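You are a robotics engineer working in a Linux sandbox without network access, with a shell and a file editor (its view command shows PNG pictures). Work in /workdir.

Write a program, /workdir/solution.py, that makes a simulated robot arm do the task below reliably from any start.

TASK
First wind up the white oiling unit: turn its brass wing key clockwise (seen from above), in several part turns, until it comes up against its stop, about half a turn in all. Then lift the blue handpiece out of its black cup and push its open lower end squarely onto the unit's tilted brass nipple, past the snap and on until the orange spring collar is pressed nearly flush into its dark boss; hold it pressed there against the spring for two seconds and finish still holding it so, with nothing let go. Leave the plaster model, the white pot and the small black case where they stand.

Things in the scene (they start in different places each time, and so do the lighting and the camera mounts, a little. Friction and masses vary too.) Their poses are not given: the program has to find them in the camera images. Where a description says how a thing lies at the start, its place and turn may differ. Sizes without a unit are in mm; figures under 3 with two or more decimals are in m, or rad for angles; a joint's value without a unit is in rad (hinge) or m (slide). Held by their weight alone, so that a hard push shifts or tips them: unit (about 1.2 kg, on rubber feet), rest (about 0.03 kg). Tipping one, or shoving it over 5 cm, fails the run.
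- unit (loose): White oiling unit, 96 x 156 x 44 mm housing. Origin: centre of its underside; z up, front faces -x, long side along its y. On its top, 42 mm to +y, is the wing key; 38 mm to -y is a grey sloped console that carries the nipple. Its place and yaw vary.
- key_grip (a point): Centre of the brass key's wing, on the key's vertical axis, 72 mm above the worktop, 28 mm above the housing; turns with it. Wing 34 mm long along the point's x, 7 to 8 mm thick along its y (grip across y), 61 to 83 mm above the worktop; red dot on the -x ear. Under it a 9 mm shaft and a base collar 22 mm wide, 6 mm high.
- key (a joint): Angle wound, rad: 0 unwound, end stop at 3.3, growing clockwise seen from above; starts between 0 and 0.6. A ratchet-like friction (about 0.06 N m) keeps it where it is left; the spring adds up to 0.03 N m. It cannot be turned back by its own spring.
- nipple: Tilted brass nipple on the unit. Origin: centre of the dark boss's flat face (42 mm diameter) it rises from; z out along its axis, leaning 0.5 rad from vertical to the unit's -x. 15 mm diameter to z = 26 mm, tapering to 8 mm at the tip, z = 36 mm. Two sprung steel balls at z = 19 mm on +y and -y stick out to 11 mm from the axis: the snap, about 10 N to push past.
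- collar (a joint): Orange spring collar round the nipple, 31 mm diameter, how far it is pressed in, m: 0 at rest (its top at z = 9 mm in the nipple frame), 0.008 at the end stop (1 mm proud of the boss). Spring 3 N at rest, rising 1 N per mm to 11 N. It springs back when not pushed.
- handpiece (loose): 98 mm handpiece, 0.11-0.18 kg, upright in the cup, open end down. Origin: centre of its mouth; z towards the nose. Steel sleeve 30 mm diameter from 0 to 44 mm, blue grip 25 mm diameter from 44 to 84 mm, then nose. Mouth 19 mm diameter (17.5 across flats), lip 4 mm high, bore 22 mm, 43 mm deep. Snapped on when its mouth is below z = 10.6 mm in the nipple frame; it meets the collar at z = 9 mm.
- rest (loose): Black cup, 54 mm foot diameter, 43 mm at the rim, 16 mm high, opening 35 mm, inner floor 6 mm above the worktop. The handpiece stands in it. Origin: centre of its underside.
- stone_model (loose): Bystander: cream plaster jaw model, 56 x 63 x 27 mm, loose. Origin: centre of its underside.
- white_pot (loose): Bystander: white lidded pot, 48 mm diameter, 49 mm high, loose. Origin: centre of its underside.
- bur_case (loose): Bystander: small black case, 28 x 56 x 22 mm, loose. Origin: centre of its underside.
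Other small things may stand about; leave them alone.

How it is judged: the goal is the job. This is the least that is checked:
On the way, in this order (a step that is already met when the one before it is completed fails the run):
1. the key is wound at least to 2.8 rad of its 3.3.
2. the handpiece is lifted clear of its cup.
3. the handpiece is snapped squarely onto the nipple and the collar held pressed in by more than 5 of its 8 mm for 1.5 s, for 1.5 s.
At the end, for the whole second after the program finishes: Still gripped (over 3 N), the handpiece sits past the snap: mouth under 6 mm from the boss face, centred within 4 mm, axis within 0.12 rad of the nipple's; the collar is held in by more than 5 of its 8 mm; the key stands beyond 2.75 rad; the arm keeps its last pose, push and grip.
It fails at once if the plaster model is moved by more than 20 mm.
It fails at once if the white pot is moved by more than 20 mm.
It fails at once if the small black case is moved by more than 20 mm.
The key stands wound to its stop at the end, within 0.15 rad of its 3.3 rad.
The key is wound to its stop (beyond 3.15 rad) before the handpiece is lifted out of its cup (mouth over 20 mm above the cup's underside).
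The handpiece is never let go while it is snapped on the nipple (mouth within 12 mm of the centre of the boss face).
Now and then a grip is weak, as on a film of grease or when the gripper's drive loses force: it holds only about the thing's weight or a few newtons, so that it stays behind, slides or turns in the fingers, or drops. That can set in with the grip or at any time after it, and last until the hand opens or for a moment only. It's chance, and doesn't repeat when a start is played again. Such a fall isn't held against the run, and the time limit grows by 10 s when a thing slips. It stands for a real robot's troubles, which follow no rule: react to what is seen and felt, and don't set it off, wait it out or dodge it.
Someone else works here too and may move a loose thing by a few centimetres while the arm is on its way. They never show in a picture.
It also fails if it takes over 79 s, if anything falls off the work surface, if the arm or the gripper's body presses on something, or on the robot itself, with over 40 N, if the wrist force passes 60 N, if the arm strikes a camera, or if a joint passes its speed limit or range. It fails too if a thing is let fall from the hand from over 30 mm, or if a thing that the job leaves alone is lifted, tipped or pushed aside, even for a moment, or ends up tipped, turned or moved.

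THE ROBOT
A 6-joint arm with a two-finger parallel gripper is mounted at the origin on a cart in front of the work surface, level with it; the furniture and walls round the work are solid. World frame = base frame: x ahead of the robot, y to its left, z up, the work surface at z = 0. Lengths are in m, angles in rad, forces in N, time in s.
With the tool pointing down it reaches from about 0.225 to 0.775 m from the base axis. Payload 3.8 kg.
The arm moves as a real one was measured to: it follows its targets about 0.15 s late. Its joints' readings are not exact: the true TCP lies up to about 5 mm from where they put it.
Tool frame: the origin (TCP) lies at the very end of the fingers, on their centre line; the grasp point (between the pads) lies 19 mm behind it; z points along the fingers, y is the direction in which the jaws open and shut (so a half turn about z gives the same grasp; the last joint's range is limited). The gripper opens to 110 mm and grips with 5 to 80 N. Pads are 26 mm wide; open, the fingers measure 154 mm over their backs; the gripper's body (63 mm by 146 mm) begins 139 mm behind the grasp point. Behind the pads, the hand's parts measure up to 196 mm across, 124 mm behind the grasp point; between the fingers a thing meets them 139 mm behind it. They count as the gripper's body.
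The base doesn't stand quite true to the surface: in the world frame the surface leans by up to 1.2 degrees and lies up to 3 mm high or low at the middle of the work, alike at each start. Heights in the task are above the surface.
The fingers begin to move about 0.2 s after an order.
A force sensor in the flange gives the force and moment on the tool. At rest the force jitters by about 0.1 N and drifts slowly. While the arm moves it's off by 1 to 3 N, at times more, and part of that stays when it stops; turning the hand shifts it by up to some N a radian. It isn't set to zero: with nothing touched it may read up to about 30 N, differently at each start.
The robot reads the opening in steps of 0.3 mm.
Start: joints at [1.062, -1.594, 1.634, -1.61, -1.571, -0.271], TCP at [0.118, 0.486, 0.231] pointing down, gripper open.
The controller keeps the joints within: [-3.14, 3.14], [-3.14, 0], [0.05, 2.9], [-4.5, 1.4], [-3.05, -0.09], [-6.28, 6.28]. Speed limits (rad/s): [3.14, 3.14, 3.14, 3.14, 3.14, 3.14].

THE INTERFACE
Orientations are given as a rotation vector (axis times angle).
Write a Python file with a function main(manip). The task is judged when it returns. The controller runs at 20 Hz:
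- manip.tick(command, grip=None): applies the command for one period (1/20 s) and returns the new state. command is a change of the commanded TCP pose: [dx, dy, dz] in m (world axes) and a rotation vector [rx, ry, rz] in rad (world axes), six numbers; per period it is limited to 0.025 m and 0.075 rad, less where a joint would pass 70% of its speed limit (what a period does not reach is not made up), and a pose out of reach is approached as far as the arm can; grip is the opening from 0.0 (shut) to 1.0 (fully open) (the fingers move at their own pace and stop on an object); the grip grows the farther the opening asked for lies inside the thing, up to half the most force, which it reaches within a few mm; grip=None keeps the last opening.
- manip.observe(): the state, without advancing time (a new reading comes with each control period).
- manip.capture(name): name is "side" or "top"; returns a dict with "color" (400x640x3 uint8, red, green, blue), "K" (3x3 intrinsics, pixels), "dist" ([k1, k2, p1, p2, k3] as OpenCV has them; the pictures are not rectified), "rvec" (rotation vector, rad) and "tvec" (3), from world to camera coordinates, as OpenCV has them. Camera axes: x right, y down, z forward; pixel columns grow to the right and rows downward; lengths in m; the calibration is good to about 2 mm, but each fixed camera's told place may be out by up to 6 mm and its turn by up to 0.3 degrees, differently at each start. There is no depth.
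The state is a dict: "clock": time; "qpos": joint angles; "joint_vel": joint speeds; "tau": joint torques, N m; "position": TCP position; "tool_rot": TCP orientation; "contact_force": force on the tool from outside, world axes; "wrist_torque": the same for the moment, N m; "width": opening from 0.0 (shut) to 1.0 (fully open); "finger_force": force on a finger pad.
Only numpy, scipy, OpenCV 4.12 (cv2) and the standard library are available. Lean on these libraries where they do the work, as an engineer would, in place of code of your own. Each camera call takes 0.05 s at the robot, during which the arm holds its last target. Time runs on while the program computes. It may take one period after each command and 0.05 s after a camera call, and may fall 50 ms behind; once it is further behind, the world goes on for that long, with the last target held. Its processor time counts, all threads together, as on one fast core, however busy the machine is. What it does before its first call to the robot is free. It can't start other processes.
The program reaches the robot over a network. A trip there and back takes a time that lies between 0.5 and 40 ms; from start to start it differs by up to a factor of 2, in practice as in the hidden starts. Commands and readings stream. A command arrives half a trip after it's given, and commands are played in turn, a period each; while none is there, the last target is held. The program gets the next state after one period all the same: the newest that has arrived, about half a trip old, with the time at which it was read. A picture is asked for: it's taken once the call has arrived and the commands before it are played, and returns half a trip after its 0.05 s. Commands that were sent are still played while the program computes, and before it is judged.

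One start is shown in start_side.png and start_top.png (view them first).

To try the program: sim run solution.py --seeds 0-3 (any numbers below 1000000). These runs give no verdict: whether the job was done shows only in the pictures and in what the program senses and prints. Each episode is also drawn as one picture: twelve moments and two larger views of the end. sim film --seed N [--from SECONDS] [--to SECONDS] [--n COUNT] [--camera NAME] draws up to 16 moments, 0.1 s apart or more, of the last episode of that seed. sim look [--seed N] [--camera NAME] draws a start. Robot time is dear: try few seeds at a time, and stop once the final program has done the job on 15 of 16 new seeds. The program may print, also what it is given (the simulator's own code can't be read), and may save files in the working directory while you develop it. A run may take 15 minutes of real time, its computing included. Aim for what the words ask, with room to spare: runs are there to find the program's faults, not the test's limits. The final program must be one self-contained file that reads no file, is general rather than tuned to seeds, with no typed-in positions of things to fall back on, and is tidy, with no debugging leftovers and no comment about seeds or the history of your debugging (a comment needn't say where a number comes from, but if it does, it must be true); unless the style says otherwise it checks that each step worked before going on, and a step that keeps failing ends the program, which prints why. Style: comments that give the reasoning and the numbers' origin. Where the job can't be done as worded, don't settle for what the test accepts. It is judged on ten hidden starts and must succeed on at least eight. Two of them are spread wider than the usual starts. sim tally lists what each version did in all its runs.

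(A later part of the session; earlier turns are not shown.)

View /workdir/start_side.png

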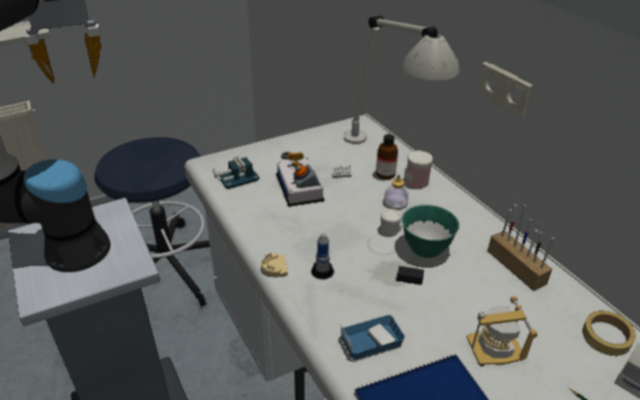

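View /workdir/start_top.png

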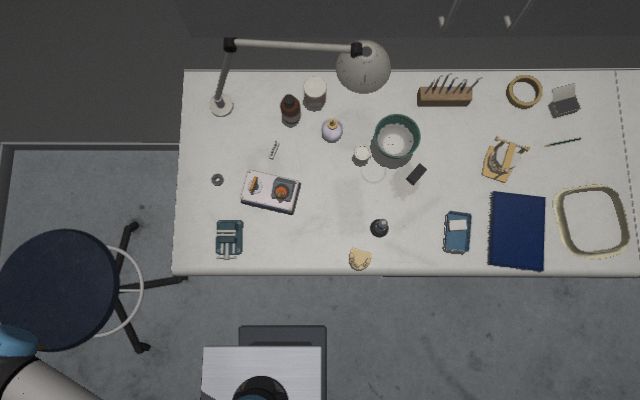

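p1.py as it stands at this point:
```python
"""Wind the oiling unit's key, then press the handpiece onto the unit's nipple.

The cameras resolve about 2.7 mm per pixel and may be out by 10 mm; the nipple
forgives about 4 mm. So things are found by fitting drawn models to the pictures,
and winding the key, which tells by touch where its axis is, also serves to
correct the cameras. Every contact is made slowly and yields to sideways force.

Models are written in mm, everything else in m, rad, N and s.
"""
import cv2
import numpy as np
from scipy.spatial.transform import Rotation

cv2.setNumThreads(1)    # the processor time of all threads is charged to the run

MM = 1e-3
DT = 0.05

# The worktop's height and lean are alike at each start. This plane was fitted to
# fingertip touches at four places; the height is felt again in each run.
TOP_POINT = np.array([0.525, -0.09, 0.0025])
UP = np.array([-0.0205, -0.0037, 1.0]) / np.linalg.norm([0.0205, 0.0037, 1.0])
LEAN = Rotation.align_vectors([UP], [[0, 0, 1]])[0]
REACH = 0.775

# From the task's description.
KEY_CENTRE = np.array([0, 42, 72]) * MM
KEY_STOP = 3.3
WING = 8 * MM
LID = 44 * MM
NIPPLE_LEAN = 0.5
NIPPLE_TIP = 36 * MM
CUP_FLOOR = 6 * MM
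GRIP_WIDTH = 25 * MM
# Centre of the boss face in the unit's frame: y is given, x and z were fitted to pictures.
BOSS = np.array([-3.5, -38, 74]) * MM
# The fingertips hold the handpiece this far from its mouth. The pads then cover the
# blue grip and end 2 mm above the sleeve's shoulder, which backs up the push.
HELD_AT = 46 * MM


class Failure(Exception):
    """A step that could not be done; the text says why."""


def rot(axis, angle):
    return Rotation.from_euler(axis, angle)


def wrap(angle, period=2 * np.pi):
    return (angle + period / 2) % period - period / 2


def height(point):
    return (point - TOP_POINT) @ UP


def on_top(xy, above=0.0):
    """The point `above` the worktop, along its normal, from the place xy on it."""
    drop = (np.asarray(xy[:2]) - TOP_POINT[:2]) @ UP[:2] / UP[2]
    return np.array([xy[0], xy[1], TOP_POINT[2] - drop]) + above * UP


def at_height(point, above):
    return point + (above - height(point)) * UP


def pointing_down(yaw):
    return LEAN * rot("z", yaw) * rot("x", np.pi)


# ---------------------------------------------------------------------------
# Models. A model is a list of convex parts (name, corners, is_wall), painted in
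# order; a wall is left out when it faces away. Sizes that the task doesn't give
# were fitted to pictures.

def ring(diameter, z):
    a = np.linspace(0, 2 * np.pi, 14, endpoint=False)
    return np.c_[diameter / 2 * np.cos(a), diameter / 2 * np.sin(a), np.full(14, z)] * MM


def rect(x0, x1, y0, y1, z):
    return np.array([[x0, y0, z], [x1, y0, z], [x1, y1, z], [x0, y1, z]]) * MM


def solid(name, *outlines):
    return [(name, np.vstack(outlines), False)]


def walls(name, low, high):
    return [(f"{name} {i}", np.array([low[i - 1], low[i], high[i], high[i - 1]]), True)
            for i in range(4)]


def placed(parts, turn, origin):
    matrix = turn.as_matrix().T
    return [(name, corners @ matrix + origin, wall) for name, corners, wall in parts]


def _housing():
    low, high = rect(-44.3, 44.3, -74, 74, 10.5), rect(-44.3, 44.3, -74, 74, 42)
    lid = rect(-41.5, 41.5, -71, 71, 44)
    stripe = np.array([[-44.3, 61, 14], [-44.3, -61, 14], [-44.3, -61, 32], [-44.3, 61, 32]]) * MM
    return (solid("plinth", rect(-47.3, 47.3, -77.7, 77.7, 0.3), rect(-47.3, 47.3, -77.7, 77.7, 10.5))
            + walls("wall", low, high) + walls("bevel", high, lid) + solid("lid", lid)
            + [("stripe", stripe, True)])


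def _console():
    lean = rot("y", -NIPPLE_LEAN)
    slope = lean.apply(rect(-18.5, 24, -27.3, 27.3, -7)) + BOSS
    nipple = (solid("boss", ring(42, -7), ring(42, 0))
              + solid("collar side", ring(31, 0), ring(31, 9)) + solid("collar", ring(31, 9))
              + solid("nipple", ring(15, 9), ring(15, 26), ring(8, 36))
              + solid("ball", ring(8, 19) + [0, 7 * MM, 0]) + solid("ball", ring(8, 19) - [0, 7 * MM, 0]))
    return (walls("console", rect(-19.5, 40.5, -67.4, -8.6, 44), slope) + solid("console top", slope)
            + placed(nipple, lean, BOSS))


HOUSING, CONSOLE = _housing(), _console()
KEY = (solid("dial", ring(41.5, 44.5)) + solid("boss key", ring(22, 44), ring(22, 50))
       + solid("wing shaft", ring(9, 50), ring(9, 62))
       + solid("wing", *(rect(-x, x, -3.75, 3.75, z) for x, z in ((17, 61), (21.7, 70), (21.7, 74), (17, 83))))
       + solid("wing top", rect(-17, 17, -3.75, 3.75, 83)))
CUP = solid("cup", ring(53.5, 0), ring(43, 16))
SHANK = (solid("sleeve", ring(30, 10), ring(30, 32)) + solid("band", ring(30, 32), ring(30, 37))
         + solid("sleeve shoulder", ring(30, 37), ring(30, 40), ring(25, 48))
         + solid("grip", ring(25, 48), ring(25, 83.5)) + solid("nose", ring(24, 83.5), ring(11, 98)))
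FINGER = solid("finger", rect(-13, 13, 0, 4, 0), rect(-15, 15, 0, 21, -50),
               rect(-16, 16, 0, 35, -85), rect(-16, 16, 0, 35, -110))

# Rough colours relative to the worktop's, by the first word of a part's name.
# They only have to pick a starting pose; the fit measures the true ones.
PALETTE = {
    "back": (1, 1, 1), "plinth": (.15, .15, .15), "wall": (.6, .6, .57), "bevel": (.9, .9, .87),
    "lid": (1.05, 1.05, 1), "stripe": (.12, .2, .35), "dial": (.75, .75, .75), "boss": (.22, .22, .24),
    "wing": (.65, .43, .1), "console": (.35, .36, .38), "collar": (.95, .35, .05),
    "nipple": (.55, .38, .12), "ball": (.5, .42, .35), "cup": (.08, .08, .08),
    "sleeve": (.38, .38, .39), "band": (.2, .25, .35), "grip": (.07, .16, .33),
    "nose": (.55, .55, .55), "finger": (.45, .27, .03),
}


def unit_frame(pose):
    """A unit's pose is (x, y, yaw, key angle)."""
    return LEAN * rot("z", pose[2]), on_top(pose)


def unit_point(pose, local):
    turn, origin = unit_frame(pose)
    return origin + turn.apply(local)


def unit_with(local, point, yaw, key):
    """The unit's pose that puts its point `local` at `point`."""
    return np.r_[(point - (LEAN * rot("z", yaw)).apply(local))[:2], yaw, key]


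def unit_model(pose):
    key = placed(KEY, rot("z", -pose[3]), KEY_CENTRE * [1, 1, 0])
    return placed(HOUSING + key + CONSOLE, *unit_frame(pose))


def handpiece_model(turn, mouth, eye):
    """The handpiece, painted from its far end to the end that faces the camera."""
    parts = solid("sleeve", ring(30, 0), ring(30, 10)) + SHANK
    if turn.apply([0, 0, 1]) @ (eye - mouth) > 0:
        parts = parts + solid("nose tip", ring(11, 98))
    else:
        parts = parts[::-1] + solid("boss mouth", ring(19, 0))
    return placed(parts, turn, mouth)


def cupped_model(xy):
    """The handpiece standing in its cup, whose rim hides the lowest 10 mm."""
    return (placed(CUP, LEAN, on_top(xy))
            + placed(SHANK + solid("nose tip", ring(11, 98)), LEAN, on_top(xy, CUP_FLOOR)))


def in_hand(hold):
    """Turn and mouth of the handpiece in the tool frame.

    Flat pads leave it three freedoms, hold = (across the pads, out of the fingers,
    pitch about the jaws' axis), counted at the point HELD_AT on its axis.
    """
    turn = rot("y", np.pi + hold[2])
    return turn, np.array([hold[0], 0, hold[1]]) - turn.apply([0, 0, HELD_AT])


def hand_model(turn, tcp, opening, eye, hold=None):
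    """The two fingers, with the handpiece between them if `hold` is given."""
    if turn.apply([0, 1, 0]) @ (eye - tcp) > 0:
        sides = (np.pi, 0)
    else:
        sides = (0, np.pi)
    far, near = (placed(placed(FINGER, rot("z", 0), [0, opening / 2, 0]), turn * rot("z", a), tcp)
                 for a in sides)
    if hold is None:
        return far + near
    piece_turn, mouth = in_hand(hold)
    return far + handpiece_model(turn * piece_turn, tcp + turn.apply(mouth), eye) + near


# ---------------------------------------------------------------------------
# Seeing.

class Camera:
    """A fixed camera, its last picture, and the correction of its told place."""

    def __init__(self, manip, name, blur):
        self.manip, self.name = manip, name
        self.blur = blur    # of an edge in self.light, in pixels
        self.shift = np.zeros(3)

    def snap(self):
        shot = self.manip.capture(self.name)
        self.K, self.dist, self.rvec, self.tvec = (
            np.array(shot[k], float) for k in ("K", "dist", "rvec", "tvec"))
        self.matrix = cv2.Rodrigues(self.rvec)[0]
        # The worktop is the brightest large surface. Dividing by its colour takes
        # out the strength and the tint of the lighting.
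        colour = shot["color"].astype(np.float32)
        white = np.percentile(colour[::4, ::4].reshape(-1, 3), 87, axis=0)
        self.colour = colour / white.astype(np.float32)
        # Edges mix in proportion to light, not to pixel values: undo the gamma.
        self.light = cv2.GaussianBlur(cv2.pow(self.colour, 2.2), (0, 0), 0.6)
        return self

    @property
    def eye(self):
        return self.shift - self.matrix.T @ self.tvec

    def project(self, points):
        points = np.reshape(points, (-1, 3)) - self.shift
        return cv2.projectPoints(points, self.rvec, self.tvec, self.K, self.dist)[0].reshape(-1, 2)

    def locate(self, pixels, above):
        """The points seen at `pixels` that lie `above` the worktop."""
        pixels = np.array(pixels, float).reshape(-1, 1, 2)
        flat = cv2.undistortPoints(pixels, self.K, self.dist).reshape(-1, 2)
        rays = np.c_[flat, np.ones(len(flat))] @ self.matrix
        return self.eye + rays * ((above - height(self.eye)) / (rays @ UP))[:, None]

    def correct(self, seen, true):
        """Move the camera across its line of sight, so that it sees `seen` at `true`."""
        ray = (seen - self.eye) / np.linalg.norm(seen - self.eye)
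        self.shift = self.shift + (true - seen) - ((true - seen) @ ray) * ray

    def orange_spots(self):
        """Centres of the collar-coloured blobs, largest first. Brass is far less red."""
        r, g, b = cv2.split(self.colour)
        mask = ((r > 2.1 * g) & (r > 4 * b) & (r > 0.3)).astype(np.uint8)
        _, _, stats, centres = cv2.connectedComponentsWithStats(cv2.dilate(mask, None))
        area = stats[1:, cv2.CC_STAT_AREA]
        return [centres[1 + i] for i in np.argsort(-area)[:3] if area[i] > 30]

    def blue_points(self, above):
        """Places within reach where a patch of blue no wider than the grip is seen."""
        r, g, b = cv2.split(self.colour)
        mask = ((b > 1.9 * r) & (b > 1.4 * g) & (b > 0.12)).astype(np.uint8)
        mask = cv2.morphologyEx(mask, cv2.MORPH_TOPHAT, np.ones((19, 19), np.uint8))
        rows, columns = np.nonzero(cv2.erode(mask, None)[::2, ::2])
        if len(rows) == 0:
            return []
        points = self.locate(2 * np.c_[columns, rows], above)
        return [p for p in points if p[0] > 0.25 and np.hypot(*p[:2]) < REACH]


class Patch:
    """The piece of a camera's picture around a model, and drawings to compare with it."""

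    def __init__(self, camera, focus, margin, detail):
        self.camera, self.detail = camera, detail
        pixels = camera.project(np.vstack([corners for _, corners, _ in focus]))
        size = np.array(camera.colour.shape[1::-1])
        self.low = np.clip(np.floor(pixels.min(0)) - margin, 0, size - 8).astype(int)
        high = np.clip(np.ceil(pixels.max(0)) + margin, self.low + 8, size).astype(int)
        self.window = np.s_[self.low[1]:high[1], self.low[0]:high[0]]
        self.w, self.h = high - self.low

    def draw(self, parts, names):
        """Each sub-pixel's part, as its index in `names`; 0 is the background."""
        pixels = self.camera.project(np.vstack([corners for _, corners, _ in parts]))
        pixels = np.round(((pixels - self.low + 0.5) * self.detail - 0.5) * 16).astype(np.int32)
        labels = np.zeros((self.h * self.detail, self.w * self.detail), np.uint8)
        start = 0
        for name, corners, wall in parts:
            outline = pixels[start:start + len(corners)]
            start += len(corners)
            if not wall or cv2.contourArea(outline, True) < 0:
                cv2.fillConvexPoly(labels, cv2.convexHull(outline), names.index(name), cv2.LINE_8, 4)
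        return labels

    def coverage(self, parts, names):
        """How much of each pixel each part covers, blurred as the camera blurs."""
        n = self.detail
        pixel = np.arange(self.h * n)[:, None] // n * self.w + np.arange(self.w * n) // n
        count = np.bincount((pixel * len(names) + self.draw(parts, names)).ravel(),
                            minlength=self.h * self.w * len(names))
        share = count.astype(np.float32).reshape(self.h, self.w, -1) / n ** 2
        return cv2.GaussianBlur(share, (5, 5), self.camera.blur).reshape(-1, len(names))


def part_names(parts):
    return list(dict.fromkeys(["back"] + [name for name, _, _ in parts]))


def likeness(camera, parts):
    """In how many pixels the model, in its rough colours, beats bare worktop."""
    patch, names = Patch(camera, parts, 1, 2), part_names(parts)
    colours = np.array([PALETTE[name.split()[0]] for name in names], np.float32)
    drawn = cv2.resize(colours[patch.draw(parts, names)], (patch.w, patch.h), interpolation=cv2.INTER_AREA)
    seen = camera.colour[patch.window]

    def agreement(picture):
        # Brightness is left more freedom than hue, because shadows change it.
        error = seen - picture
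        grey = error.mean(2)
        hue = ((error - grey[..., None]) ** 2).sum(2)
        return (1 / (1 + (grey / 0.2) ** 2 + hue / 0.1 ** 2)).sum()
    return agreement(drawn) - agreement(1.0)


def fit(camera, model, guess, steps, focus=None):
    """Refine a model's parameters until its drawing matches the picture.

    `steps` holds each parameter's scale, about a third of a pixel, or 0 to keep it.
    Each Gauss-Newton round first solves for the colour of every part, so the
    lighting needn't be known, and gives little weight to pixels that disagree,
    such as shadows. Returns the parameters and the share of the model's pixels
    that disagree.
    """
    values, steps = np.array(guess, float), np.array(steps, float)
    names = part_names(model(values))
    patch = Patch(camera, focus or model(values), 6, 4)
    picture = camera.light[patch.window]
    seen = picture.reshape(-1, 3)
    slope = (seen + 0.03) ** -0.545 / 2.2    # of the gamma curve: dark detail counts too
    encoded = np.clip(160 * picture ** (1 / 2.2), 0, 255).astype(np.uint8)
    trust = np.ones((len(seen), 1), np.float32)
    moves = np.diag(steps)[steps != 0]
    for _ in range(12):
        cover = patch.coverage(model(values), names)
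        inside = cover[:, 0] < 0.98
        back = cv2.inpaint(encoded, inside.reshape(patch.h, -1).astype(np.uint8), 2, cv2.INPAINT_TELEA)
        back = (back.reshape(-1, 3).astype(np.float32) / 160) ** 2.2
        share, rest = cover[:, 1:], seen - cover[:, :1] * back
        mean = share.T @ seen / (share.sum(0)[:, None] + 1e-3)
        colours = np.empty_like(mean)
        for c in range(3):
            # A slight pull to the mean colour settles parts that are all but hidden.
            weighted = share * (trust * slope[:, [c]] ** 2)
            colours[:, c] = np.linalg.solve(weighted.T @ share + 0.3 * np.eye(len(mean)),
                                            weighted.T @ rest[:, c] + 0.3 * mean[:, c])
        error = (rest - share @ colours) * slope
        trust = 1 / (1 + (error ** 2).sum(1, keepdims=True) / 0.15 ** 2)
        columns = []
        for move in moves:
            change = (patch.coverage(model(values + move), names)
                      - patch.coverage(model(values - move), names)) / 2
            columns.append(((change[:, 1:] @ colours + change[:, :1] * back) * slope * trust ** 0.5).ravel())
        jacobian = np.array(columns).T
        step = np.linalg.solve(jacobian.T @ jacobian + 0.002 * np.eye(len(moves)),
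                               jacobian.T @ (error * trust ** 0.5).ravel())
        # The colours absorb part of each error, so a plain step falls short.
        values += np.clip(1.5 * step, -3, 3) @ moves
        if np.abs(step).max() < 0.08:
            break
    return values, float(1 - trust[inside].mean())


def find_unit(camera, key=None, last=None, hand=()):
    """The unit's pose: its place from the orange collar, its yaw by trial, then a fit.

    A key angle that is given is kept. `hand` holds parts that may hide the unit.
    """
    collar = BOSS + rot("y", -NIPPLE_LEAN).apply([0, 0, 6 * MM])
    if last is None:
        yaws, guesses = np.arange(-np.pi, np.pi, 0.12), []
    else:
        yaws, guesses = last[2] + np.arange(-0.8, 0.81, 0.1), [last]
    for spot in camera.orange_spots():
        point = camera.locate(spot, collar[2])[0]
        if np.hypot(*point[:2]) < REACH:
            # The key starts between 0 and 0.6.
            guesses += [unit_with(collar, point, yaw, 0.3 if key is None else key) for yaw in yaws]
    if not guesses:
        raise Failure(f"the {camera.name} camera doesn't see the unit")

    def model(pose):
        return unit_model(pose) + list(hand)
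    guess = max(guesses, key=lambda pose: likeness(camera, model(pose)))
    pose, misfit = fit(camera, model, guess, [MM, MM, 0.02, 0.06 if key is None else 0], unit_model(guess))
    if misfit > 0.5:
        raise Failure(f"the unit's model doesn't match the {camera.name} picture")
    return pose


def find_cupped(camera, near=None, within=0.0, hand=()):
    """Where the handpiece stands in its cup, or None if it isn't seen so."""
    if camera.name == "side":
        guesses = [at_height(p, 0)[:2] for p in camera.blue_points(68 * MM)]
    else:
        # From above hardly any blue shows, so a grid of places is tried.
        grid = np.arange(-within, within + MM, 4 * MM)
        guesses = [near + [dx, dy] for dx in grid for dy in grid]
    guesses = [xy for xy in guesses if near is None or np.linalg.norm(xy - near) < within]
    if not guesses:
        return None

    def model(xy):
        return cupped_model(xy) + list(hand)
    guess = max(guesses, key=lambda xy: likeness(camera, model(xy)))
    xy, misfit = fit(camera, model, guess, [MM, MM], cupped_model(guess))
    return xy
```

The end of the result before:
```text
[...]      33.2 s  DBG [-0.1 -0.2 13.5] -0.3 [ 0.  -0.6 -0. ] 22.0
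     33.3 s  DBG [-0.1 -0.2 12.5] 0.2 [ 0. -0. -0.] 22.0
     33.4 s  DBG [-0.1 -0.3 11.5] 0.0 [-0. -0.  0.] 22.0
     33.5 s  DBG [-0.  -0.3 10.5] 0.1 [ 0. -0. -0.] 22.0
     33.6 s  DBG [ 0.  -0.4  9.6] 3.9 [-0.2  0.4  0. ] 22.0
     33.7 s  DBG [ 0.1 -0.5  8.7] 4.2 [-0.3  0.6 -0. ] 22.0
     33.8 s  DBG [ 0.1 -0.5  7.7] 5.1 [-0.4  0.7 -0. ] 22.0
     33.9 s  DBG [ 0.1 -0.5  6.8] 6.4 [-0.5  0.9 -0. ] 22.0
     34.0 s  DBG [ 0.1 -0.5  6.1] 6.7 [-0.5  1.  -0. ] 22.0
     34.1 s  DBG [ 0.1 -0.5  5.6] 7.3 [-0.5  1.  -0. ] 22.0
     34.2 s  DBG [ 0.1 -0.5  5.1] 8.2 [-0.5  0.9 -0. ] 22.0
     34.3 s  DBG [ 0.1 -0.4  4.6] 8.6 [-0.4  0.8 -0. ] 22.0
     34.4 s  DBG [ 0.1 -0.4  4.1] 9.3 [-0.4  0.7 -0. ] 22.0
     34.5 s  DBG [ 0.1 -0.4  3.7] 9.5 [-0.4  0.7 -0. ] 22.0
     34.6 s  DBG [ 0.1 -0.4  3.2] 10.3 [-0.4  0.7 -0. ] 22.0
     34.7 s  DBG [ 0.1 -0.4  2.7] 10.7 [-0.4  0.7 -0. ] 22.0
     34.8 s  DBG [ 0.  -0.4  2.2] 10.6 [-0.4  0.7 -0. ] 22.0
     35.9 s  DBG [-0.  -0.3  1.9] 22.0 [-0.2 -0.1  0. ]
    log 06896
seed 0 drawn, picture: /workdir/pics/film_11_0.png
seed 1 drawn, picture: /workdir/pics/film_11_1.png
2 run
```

```bash
cd /workdir; cat > ov.py <<'E'
import pickle,sys
from p1 import *
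class M:
    def capture(s,n): return s.c
def cam(c):
    m=M();m.c=c;k=Camera(m,c['name'],1.1 if c['name']=='side' else .65);k.shift=c['shift'];return k.snap()
def pose(c):
    s=c['state'];return Rotation.from_rotvec(s['tool_rot']),s['position']-c['error'],s['width']*.11
def tile(k,c,centre,parts=(),z=7,a=30,b=35):
    x,y=k.project(centre)[0].astype(int);im=cv2.resize(np.clip(cv2.getRectSubPix(k.colour,(2*a+1,2*b+1),(int(x),int(y)))**.75*215,0,255).astype(np.uint8),None,fx=z,fy=z,interpolation=cv2.INTER_CUBIC)
    for n,v,w in parts:
        uv=(k.project(v)-[x-a,y-b]+.5)*z;cv2.polylines(im,[cv2.convexHull(uv.astype(np.int32))],True,(0,255,0) if n!='finger' else (255,255,0))
    return im
if __name__=='__main__':
  rows=[]
  for t in sys.argv[1:]:
    L,C=pickle.load(open(f'd/r{t}.pkl','rb'));r=[];r2=[]
    for c in [c for c in C if c['hold'] is not None][:4]:
        k=cam(c);R,p,w=pose(c);r.append(tile(k,c,p));r2.append(tile(k,c,p,hand_model(R,p,w,k.eye,c['hold'])))
    rows+=[np.hstack(r),np.hstack(r2)]
  cv2.imwrite('a.png',np.vstack(rows)[...,::-1])
E
python3 ov.py 31598 06896
```

View /workdir/a.png

View /workdir/pics/film_11_1.png

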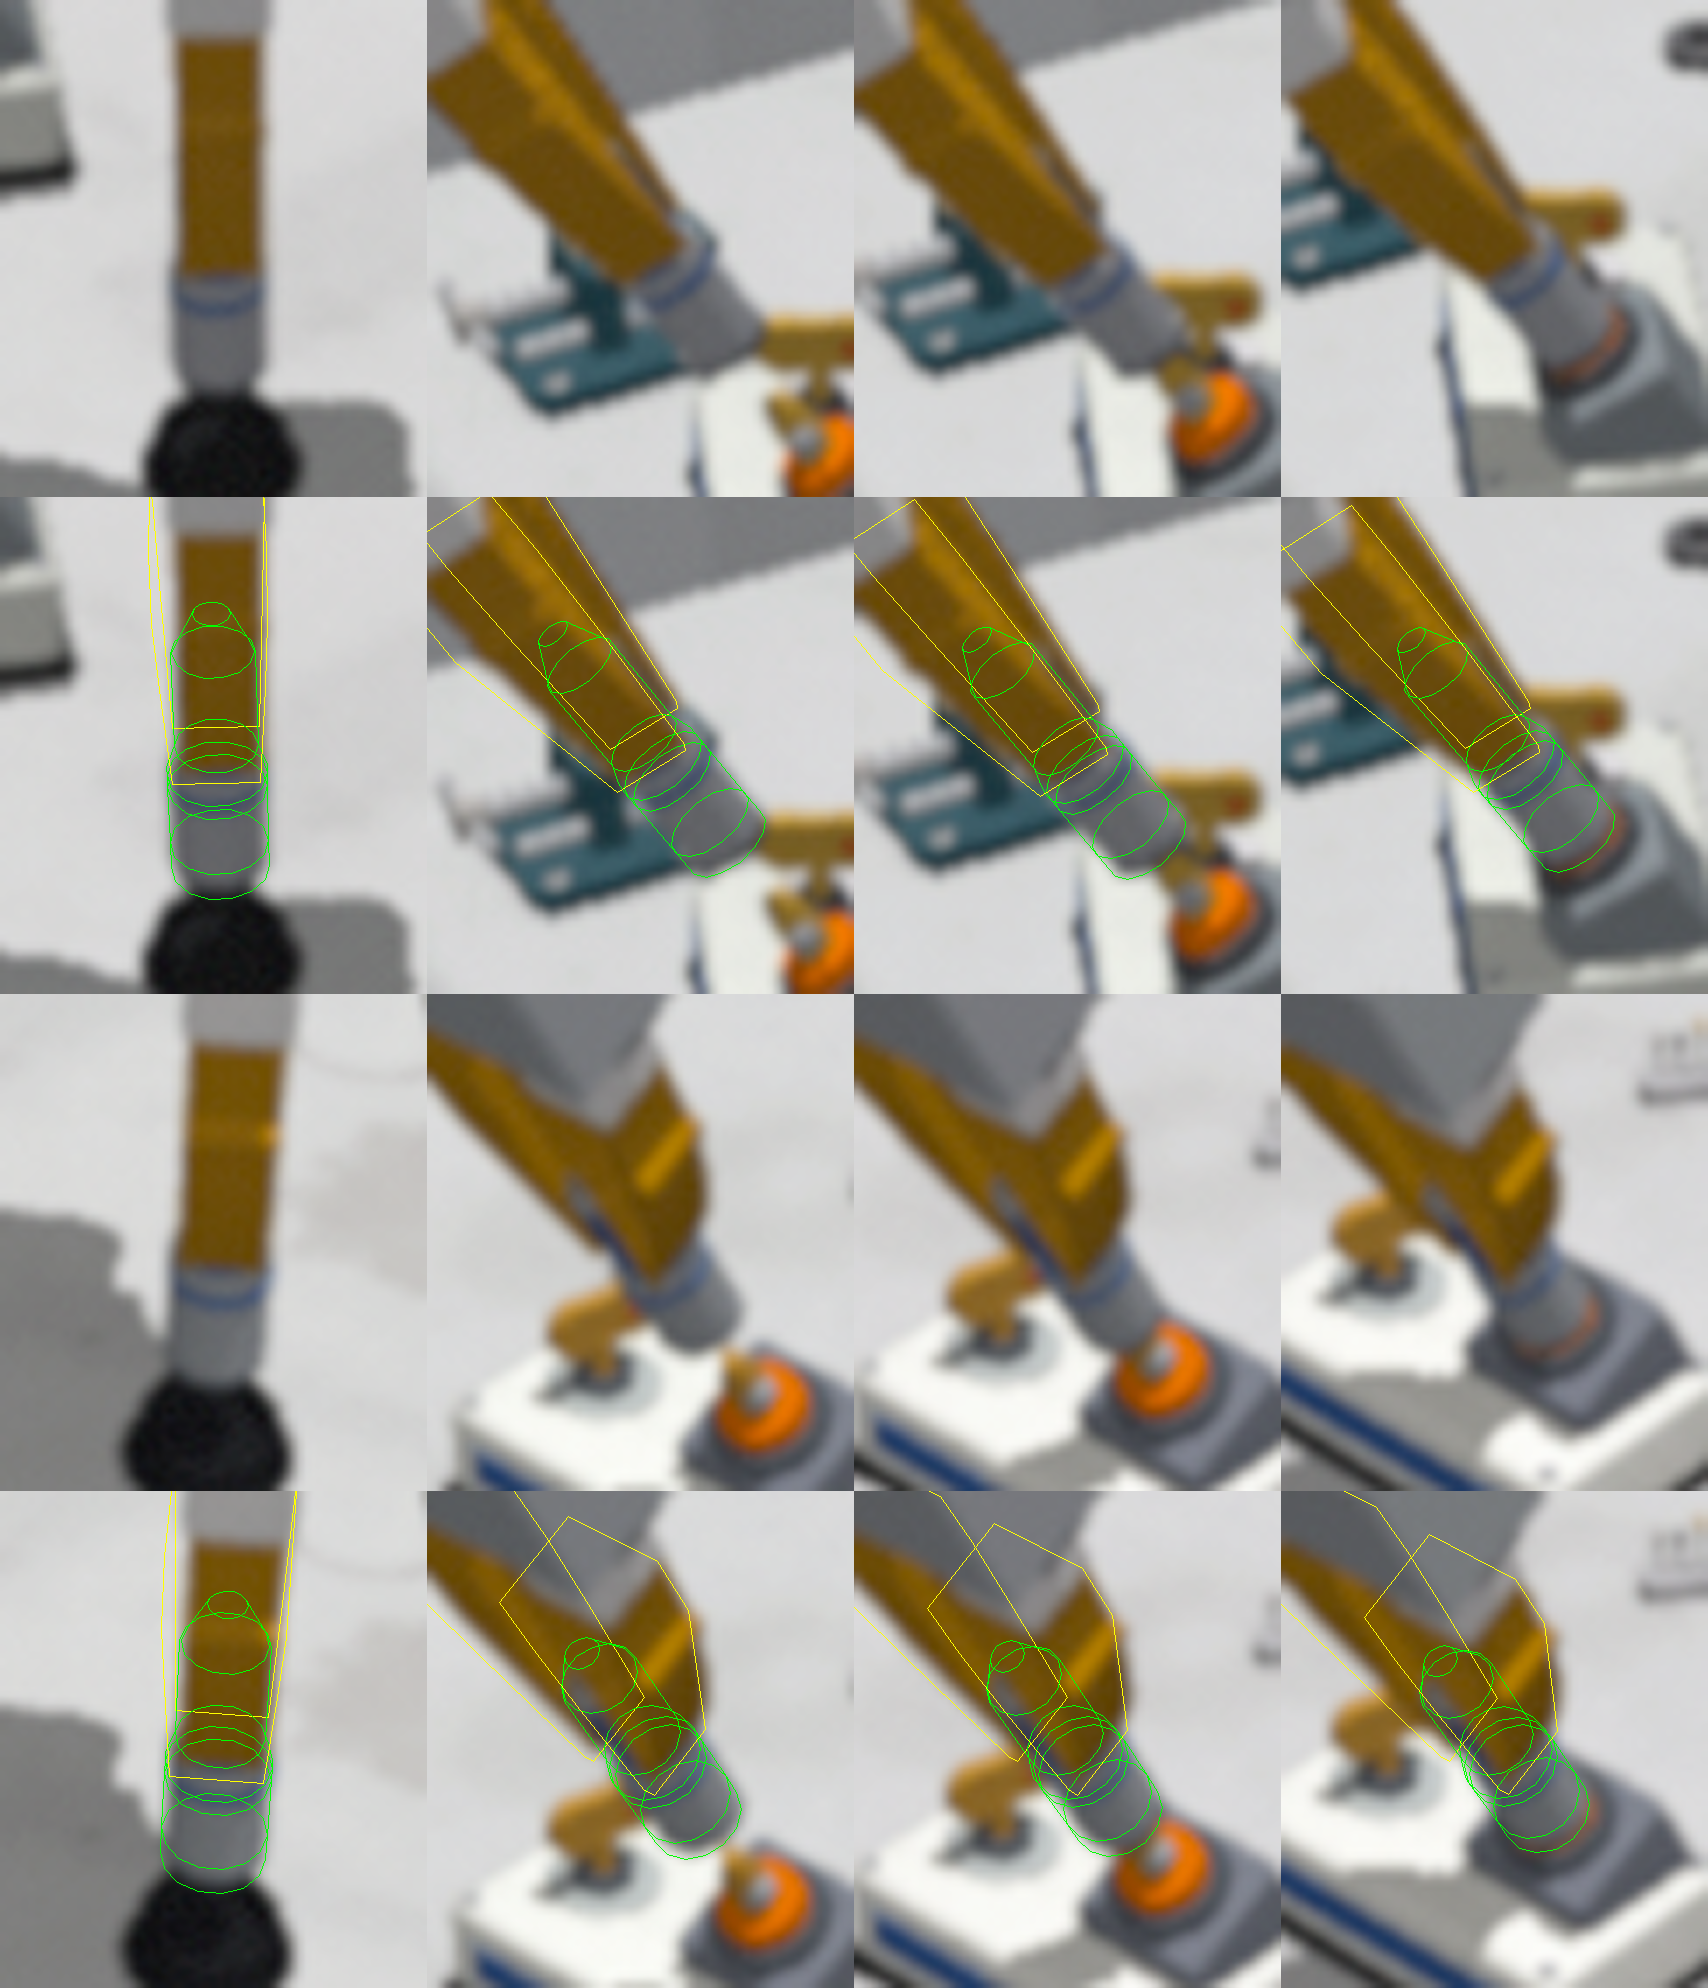

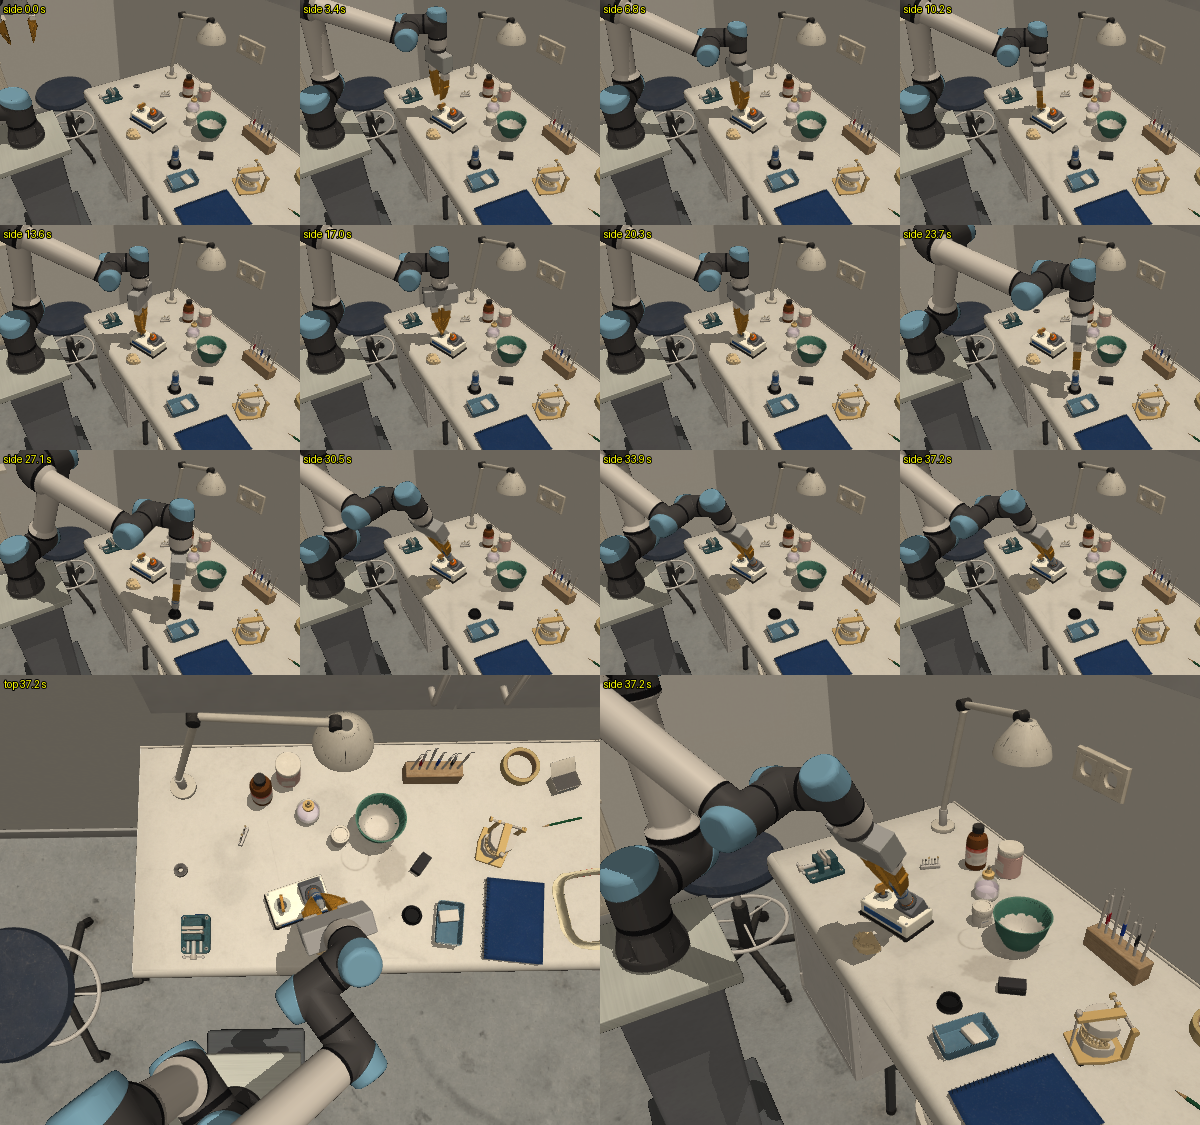

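```bash
cd /workdir; python3 - <<'E'
s=open('p1.py').read()
s=s.replace('''FINGER = solid("finger", rect(-13, 13, 0, 4, 0), rect(-15, 15, 0, 21, -50),
               rect(-16, 16, 0, 35, -85), rect(-16, 16, 0, 35, -110))''','''FINGER = solid("finger", *(rect(-12.5, 12.5, 0, y, z) for y, z in ((3, -1), (35, -85), (35, -110))))''')
s=s.replace('solid("sleeve", ring(30, 0), ring(30, 10)) + SHANK','solid("sleeve", ring(27, 0), ring(30, 3), ring(30, 10)) + SHANK')
s=s.replace("BOSS = np.array([-3.5, -38, 74]) * MM","BOSS = np.array([-3.8, -38, 74.5]) * MM")
s=s.replace("REACH = 0.775","REACH = 0.8    # the arm's 0.775, and the cameras' error")
i=s.index("    def blue_points(");j=s.index("class Patch:")
s=s[:i]+'''    def blue_spots(self):
        """Pixels, a few apart, within patches of blue that are no wider than the grip."""
        r, g, b = cv2.split(self.colour)
        mask = ((b > 1.9 * r) & (b > 1.4 * g) & (b > 0.12)).astype(np.uint8)
        mask = cv2.morphologyEx(mask, cv2.MORPH_TOPHAT, np.ones((19, 19), np.uint8))
        rows, columns = np.nonzero(cv2.erode(mask, None)[::2, ::2])
        return [spot for spot in 2.0 * np.c_[columns, rows] if in_reach(self.locate(spot, 40 * MM))]


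'''+s[j:]
i=s.index("    def locate(");j=s.index("    def correct(")
s=s[:i]+'''    def locate(self, pixel, above):
        """The point seen at `pixel` that lies `above` the worktop."""
        flat = cv2.undistortPoints(np.reshape(pixel, (1, 1, 2)), self.K, self.dist).ravel()
        ray = np.r_[flat, 1] @ self.matrix
        return self.eye + ray * (above - height(self.eye)) / (ray @ UP)

'''+s[j:]
s=s.replace('''def pointing_down(yaw):''','''def in_reach(point):
    """The work lies ahead of the robot, beyond the arm's least reach."""
    return point[0] > 0.225 and np.hypot(*point[:2]) < REACH


def pointing_down(yaw):''')
s=s.replace('''def in_hand(hold):''','''def loose_frame(pose):
    """Turn and mouth of a handpiece anywhere: pose = (blue grip's centre, heading, lean)."""
    turn = LEAN * rot("ZY", pose[3:5])
    return turn, pose[:3] - turn.apply([0, 0, GRIP_CENTRE])


def in_hand(hold):''')
s=s.replace("GRIP_WIDTH = 25 * MM\n","GRIP_WIDTH = 25 * MM\nGRIP_CENTRE = 64 * MM\n")
s=s[:s.index("def likeness(")]+'''def likeness(camera, parts, scene=(), focus=None):
    """In how many more pixels the picture agrees with the model than with what is behind it.

    Behind it are the parts in `scene` and bare worktop; all have their rough colours.
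    """
    patch, names = Patch(camera, focus or parts, 1, 2), part_names([*scene, *parts])
    colours = np.array([PALETTE[name.split()[0]] for name in names], np.float32)
    seen = camera.colour[patch.window]

    def agreement(drawn):
        error = seen - (cv2.resize(colours[patch.draw(drawn, names)], (patch.w, patch.h),
                                   interpolation=cv2.INTER_AREA) if drawn else 1)
        # Brightness is left more freedom than hue, because shadows change it.
        grey = error.mean(2)
        hue = ((error - grey[..., None]) ** 2).sum(2)
        return (1 / (1 + (grey / 0.2) ** 2 + hue / 0.1 ** 2)).sum()
    return agreement([*scene, *parts]) - agreement(scene)


class Match:
    """The difference between a picture and the drawing of a model with parameters."""

    def __init__(self, camera, model, focus):
        self.model, self.patch = model, Patch(camera, focus, 6, 4)
        picture = camera.light[self.patch.window]
        self.seen = picture.reshape(-1, 3)
        self.slope = (self.seen + 0.03) ** -0.545 / 2.2    # of the gamma curve: dark detail counts too
        self.encoded = np.clip(160 * picture ** (1 / 2.2), 0, 255).astype(np.uint8)
        self.trust = np.ones((len(self.seen), 1), np.float32)
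        self.misfit = 1.0    # the share of the model's pixels that disagree

    def linearise(self, values, moves):
        """Columns of the drawing's change with each move, and a last one of the difference.

        The parts' colours are solved for, so the lighting needn't be known; the
        background is continued from around the model; and pixels that disagree,
        such as shadows, get little weight.
        """
        drawings = [self.model(v) for v in (values, *(values + moves), *(values - moves))]
        names = part_names(sum(drawings, []))
        cover, *moved = (self.patch.coverage(parts, names) for parts in drawings)
        inside = cover[:, 0] < 0.98
        back = cv2.inpaint(self.encoded, inside.reshape(self.patch.h, -1).astype(np.uint8), 2, cv2.INPAINT_TELEA)
        back = (back.reshape(-1, 3).astype(np.float32) / 160) ** 2.2
        share, rest = cover[:, 1:], self.seen - cover[:, :1] * back
        mean = share.T @ self.seen / (share.sum(0)[:, None] + 1e-3)
        colours = np.empty_like(mean)
        for c in range(3):
            # A slight pull to the mean colour settles parts that are all but hidden.
            weighted = share * (self.trust * self.slope[:, [c]] ** 2)
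            colours[:, c] = np.linalg.solve(weighted.T @ share + 0.3 * np.eye(len(mean)),
                                            weighted.T @ rest[:, c] + 0.3 * mean[:, c])
        error = rest - share @ colours
        self.trust = 1 / (1 + ((error * self.slope) ** 2).sum(1, keepdims=True) / 0.15 ** 2)
        self.misfit = 1 - self.trust[inside].mean() if inside.any() else 1.0
        changes = [(plus - minus) / 2 for plus, minus in zip(moved, moved[len(moves):])]
        columns = [change[:, 1:] @ colours + change[:, :1] * back for change in changes] + [error]
        return np.array([(column * self.slope * self.trust ** 0.5).ravel() for column in columns]).T


def fit(matches, guess, steps):
    """Refine parameters by reweighted Gauss-Newton rounds until drawings and pictures match.

    `steps` holds each parameter's scale, about a third of a pixel, or 0 to keep it.
    """
    values = np.array(guess, float)
    moves = np.diag(steps)[np.nonzero(steps)]
    for _ in range(12):
        system = np.vstack([match.linearise(values, moves) for match in matches])
        normal = system[:, :-1].T @ system
        step = np.linalg.solve(normal[:, :-1] + 0.002 * np.eye(len(moves)), normal[:, -1])
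        # The colours absorb part of each error, so a plain step falls short.
        values += np.clip(1.5 * step, -3, 3) @ moves
        if np.abs(step).max() < 0.08:
            break
    return values


def find_unit(camera, key=None, last=None, hand=()):
    """The unit's pose: its place from the orange collar, its yaw by trial, then a fit.

    A key angle that is given is kept. `hand` holds parts that may hide the unit.
    """
    collar = BOSS + rot("y", -NIPPLE_LEAN).apply([0, 0, 6 * MM])
    if last is None:
        yaws, guesses = np.arange(-np.pi, np.pi, 0.12), []
    else:
        yaws, guesses = last[2] + np.arange(-0.8, 0.81, 0.1), [last]
    for point in filter(in_reach, (camera.locate(spot, collar[2]) for spot in camera.orange_spots())):
        # The key starts between 0 and 0.6.
        guesses += [unit_with(collar, point, yaw, 0.3 if key is None else key) for yaw in yaws]
    if not guesses:
        raise Failure(f"the {camera.name} camera doesn't see the unit")

    def model(pose):
        return [*unit_model(pose), *hand]
    guess = max(guesses, key=lambda pose: likeness(camera, model(pose)))
    match = Match(camera, model, unit_model(guess))
    pose = fit([match], guess, [MM, MM, 0.02, 0.06 if key is None else 0])
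    if match.misfit > 0.5:
        raise Failure(f"the unit's model doesn't match the {camera.name} picture")
    return pose


def find_cupped(side, near=None, hand=()):
    """Where the handpiece stands in its cup, or None if the side camera doesn't see it so."""
    places = [at_height(side.locate(spot, CUP_FLOOR + GRIP_CENTRE), 0)[:2] for spot in side.blue_spots()]
    places = [xy for xy in places if near is None or np.linalg.norm(xy - near) < 0.1]
    if not places:
        return None
    guess = max(places, key=lambda xy: likeness(side, cupped_model(xy)))
    xy = fit([Match(side, lambda xy: [*cupped_model(xy), *hand], cupped_model(guess))], guess, [MM, MM])
    print("DBG cupped", likeness(side, cupped_model(xy)) / pixels_across(side, on_top(xy)) ** 2)
    return xy if likeness(side, cupped_model(xy)) > 1.5 * pixels_across(side, on_top(xy)) ** 2 else None


def pixels_across(camera, point):
    """How many pixels wide the 30 mm sleeve looks at `point`."""
    return camera.K[0, 0] * 30 * MM / np.linalg.norm(point - camera.eye)


def find_loose(top, side, scene):
    """The pose (see loose_frame) of a handpiece that stands, leans or lies anywhere, or None."""
    def centres(camera):
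        spots, kept = np.array(camera.blue_spots()), []
        for spot in spots:
            centre = spots[np.linalg.norm(spots - spot, axis=1) < 9].mean(0)
            if all(np.linalg.norm(centre - other) > 4 for other in kept):
                kept.append(centre)
        return kept
    # Its blue grip may be seen lying, seen standing, or seen by both cameras at any height.
    aside, headings = centres(side), np.arange(0, 2 * np.pi, np.pi / 10)
    guesses = [np.r_[side.locate(spot, GRIP_CENTRE), 0, 0] for spot in aside]
    guesses += [np.r_[side.locate(spot, 15 * MM), heading, np.pi / 2] for spot in aside for heading in headings]
    for spot in centres(top):
        guesses += [np.r_[top.locate(spot, 15 * MM), heading, np.pi / 2] for heading in headings]
        points = np.array([top.locate(spot, h) for h in np.arange(22, 130, 2) * MM])
        for other in aside:
            miss = np.linalg.norm(side.project(points) - other, axis=1)
            if miss.min() < 3:
                guesses += [np.r_[points[miss.argmin()], heading, lean]
                            for heading in headings for lean in (0.4, 0.8, 1.2, 1.6, 2.0)]
    if not guesses:
        return None

    def model(camera, pose):
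        return handpiece_model(*loose_frame(pose), camera.eye)

    def score(pose):
        return sum(likeness(camera, model(camera, pose)) for camera in (top, side))
    results = []
    for guess in sorted(guesses, key=score)[-3:]:
        matches = [Match(camera, lambda pose, camera=camera: model(camera, pose), model(camera, guess))
                   for camera in (top, side)]
        results.append(fit(matches, guess, [MM, MM, MM, 0.03, 0.03]))
    pose = max(results, key=score)
    print("DBG loose", len(guesses), pose, score(pose))
    return pose if score(pose) > 100 else None


def find_hold(side, arm, expected, scene):
    """How the handpiece sits in the fingers (see in_hand), by its sleeve that sticks out."""
    def model(hold):
        return hand_model(arm.turn, arm.tcp, arm.opening, side.eye, hold)

    def focus(*holds):
        return [part for hold in holds for part in model(hold) if part[0] != "finger"]
    guesses = [expected + [across, out, pitch] for across in np.array([0, -7, 7]) * MM
               for out in np.arange(0, 36, 7) * MM for pitch in (0, -0.25, 0.25, -0.5, 0.5)]
    region = focus(*guesses[1::4])
    guess = max(guesses, key=lambda hold: likeness(side, [*scene, *model(hold)], focus=region))
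    return fit([Match(side, lambda hold: [*scene, *model(hold)], focus(guess))], guess, [MM, MM, 0.03])
'''
s=s.replace("camera.locate(spot, collar[2])[0]","camera.locate(spot, collar[2])")
open('p1.py','w').write(s)
E
cat > t2.py <<'E'
from ov import *
import time,types
np.set_printoptions(precision=3,suppress=True)
for t in sys.argv[1:]:
    L,C=pickle.load(open(f'd/r{t}.pkl','rb'))
    for i,c in enumerate([c for c in C if c['hold'] is not None][:3]):
        k=cam(c);R,p,w=pose(c);arm=types.SimpleNamespace(turn=R,tcp=p,opening=w);t0=time.time()
        near=np.linalg.norm(p[:2]-c['cup'])<.03
        sc=placed(CUP,LEAN,on_top(c['cup'])) if near else unit_model(c['unit'])
        for e in ([0,0,0],[.003,-.012,.3]):
            h=find_hold(k,arm,c['hold']+e,sc);print(t,i,h*1e3,in_hand(h)[1]*1e3,'%.2f'%(time.time()-t0))
E
export OMP_NUM_THREADS=1 OPENBLAS_NUM_THREADS=1; python3 t2.py 31598 06896
```

```text
31598 0 [-1.759 -1.189 63.389] [ 1.155  0.    44.719] 0.34
31598 0 [-1.847 -1.533 68.118] [ 1.284  0.    44.36 ] 0.69
31598 1 [ -4.471   2.476 140.676] [ 1.979  0.    48.022] 0.48
31598 1 [ -4.474   2.441 140.321] [ 1.96   0.    47.989] 0.94
31598 2 [   7.223    2.558 -247.295] [-4.037  0.    47.159] 0.54
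31598 2 [-1.437  1.957 32.406] [ 0.053  0.    47.933] 1.03
06896 0 [  1.543  -4.111 -51.433] [-0.822  0.    41.829] 0.33
06896 0 [  1.486  -4.427 -48.569] [-0.747  0.    41.518] 0.65
06896 1 [ 1.183  2.393 -3.384] [ 1.027  0.    48.393] 0.38
06896 1 [ 1.177  2.316 -3.064] [ 1.036  0.    48.316] 0.76
06896 2 [  1.685   2.236 -17.853] [ 0.864  0.    48.229] 0.53
06896 2 [  1.644   2.21  -17.071] [ 0.859  0.    48.204] 1.02
```

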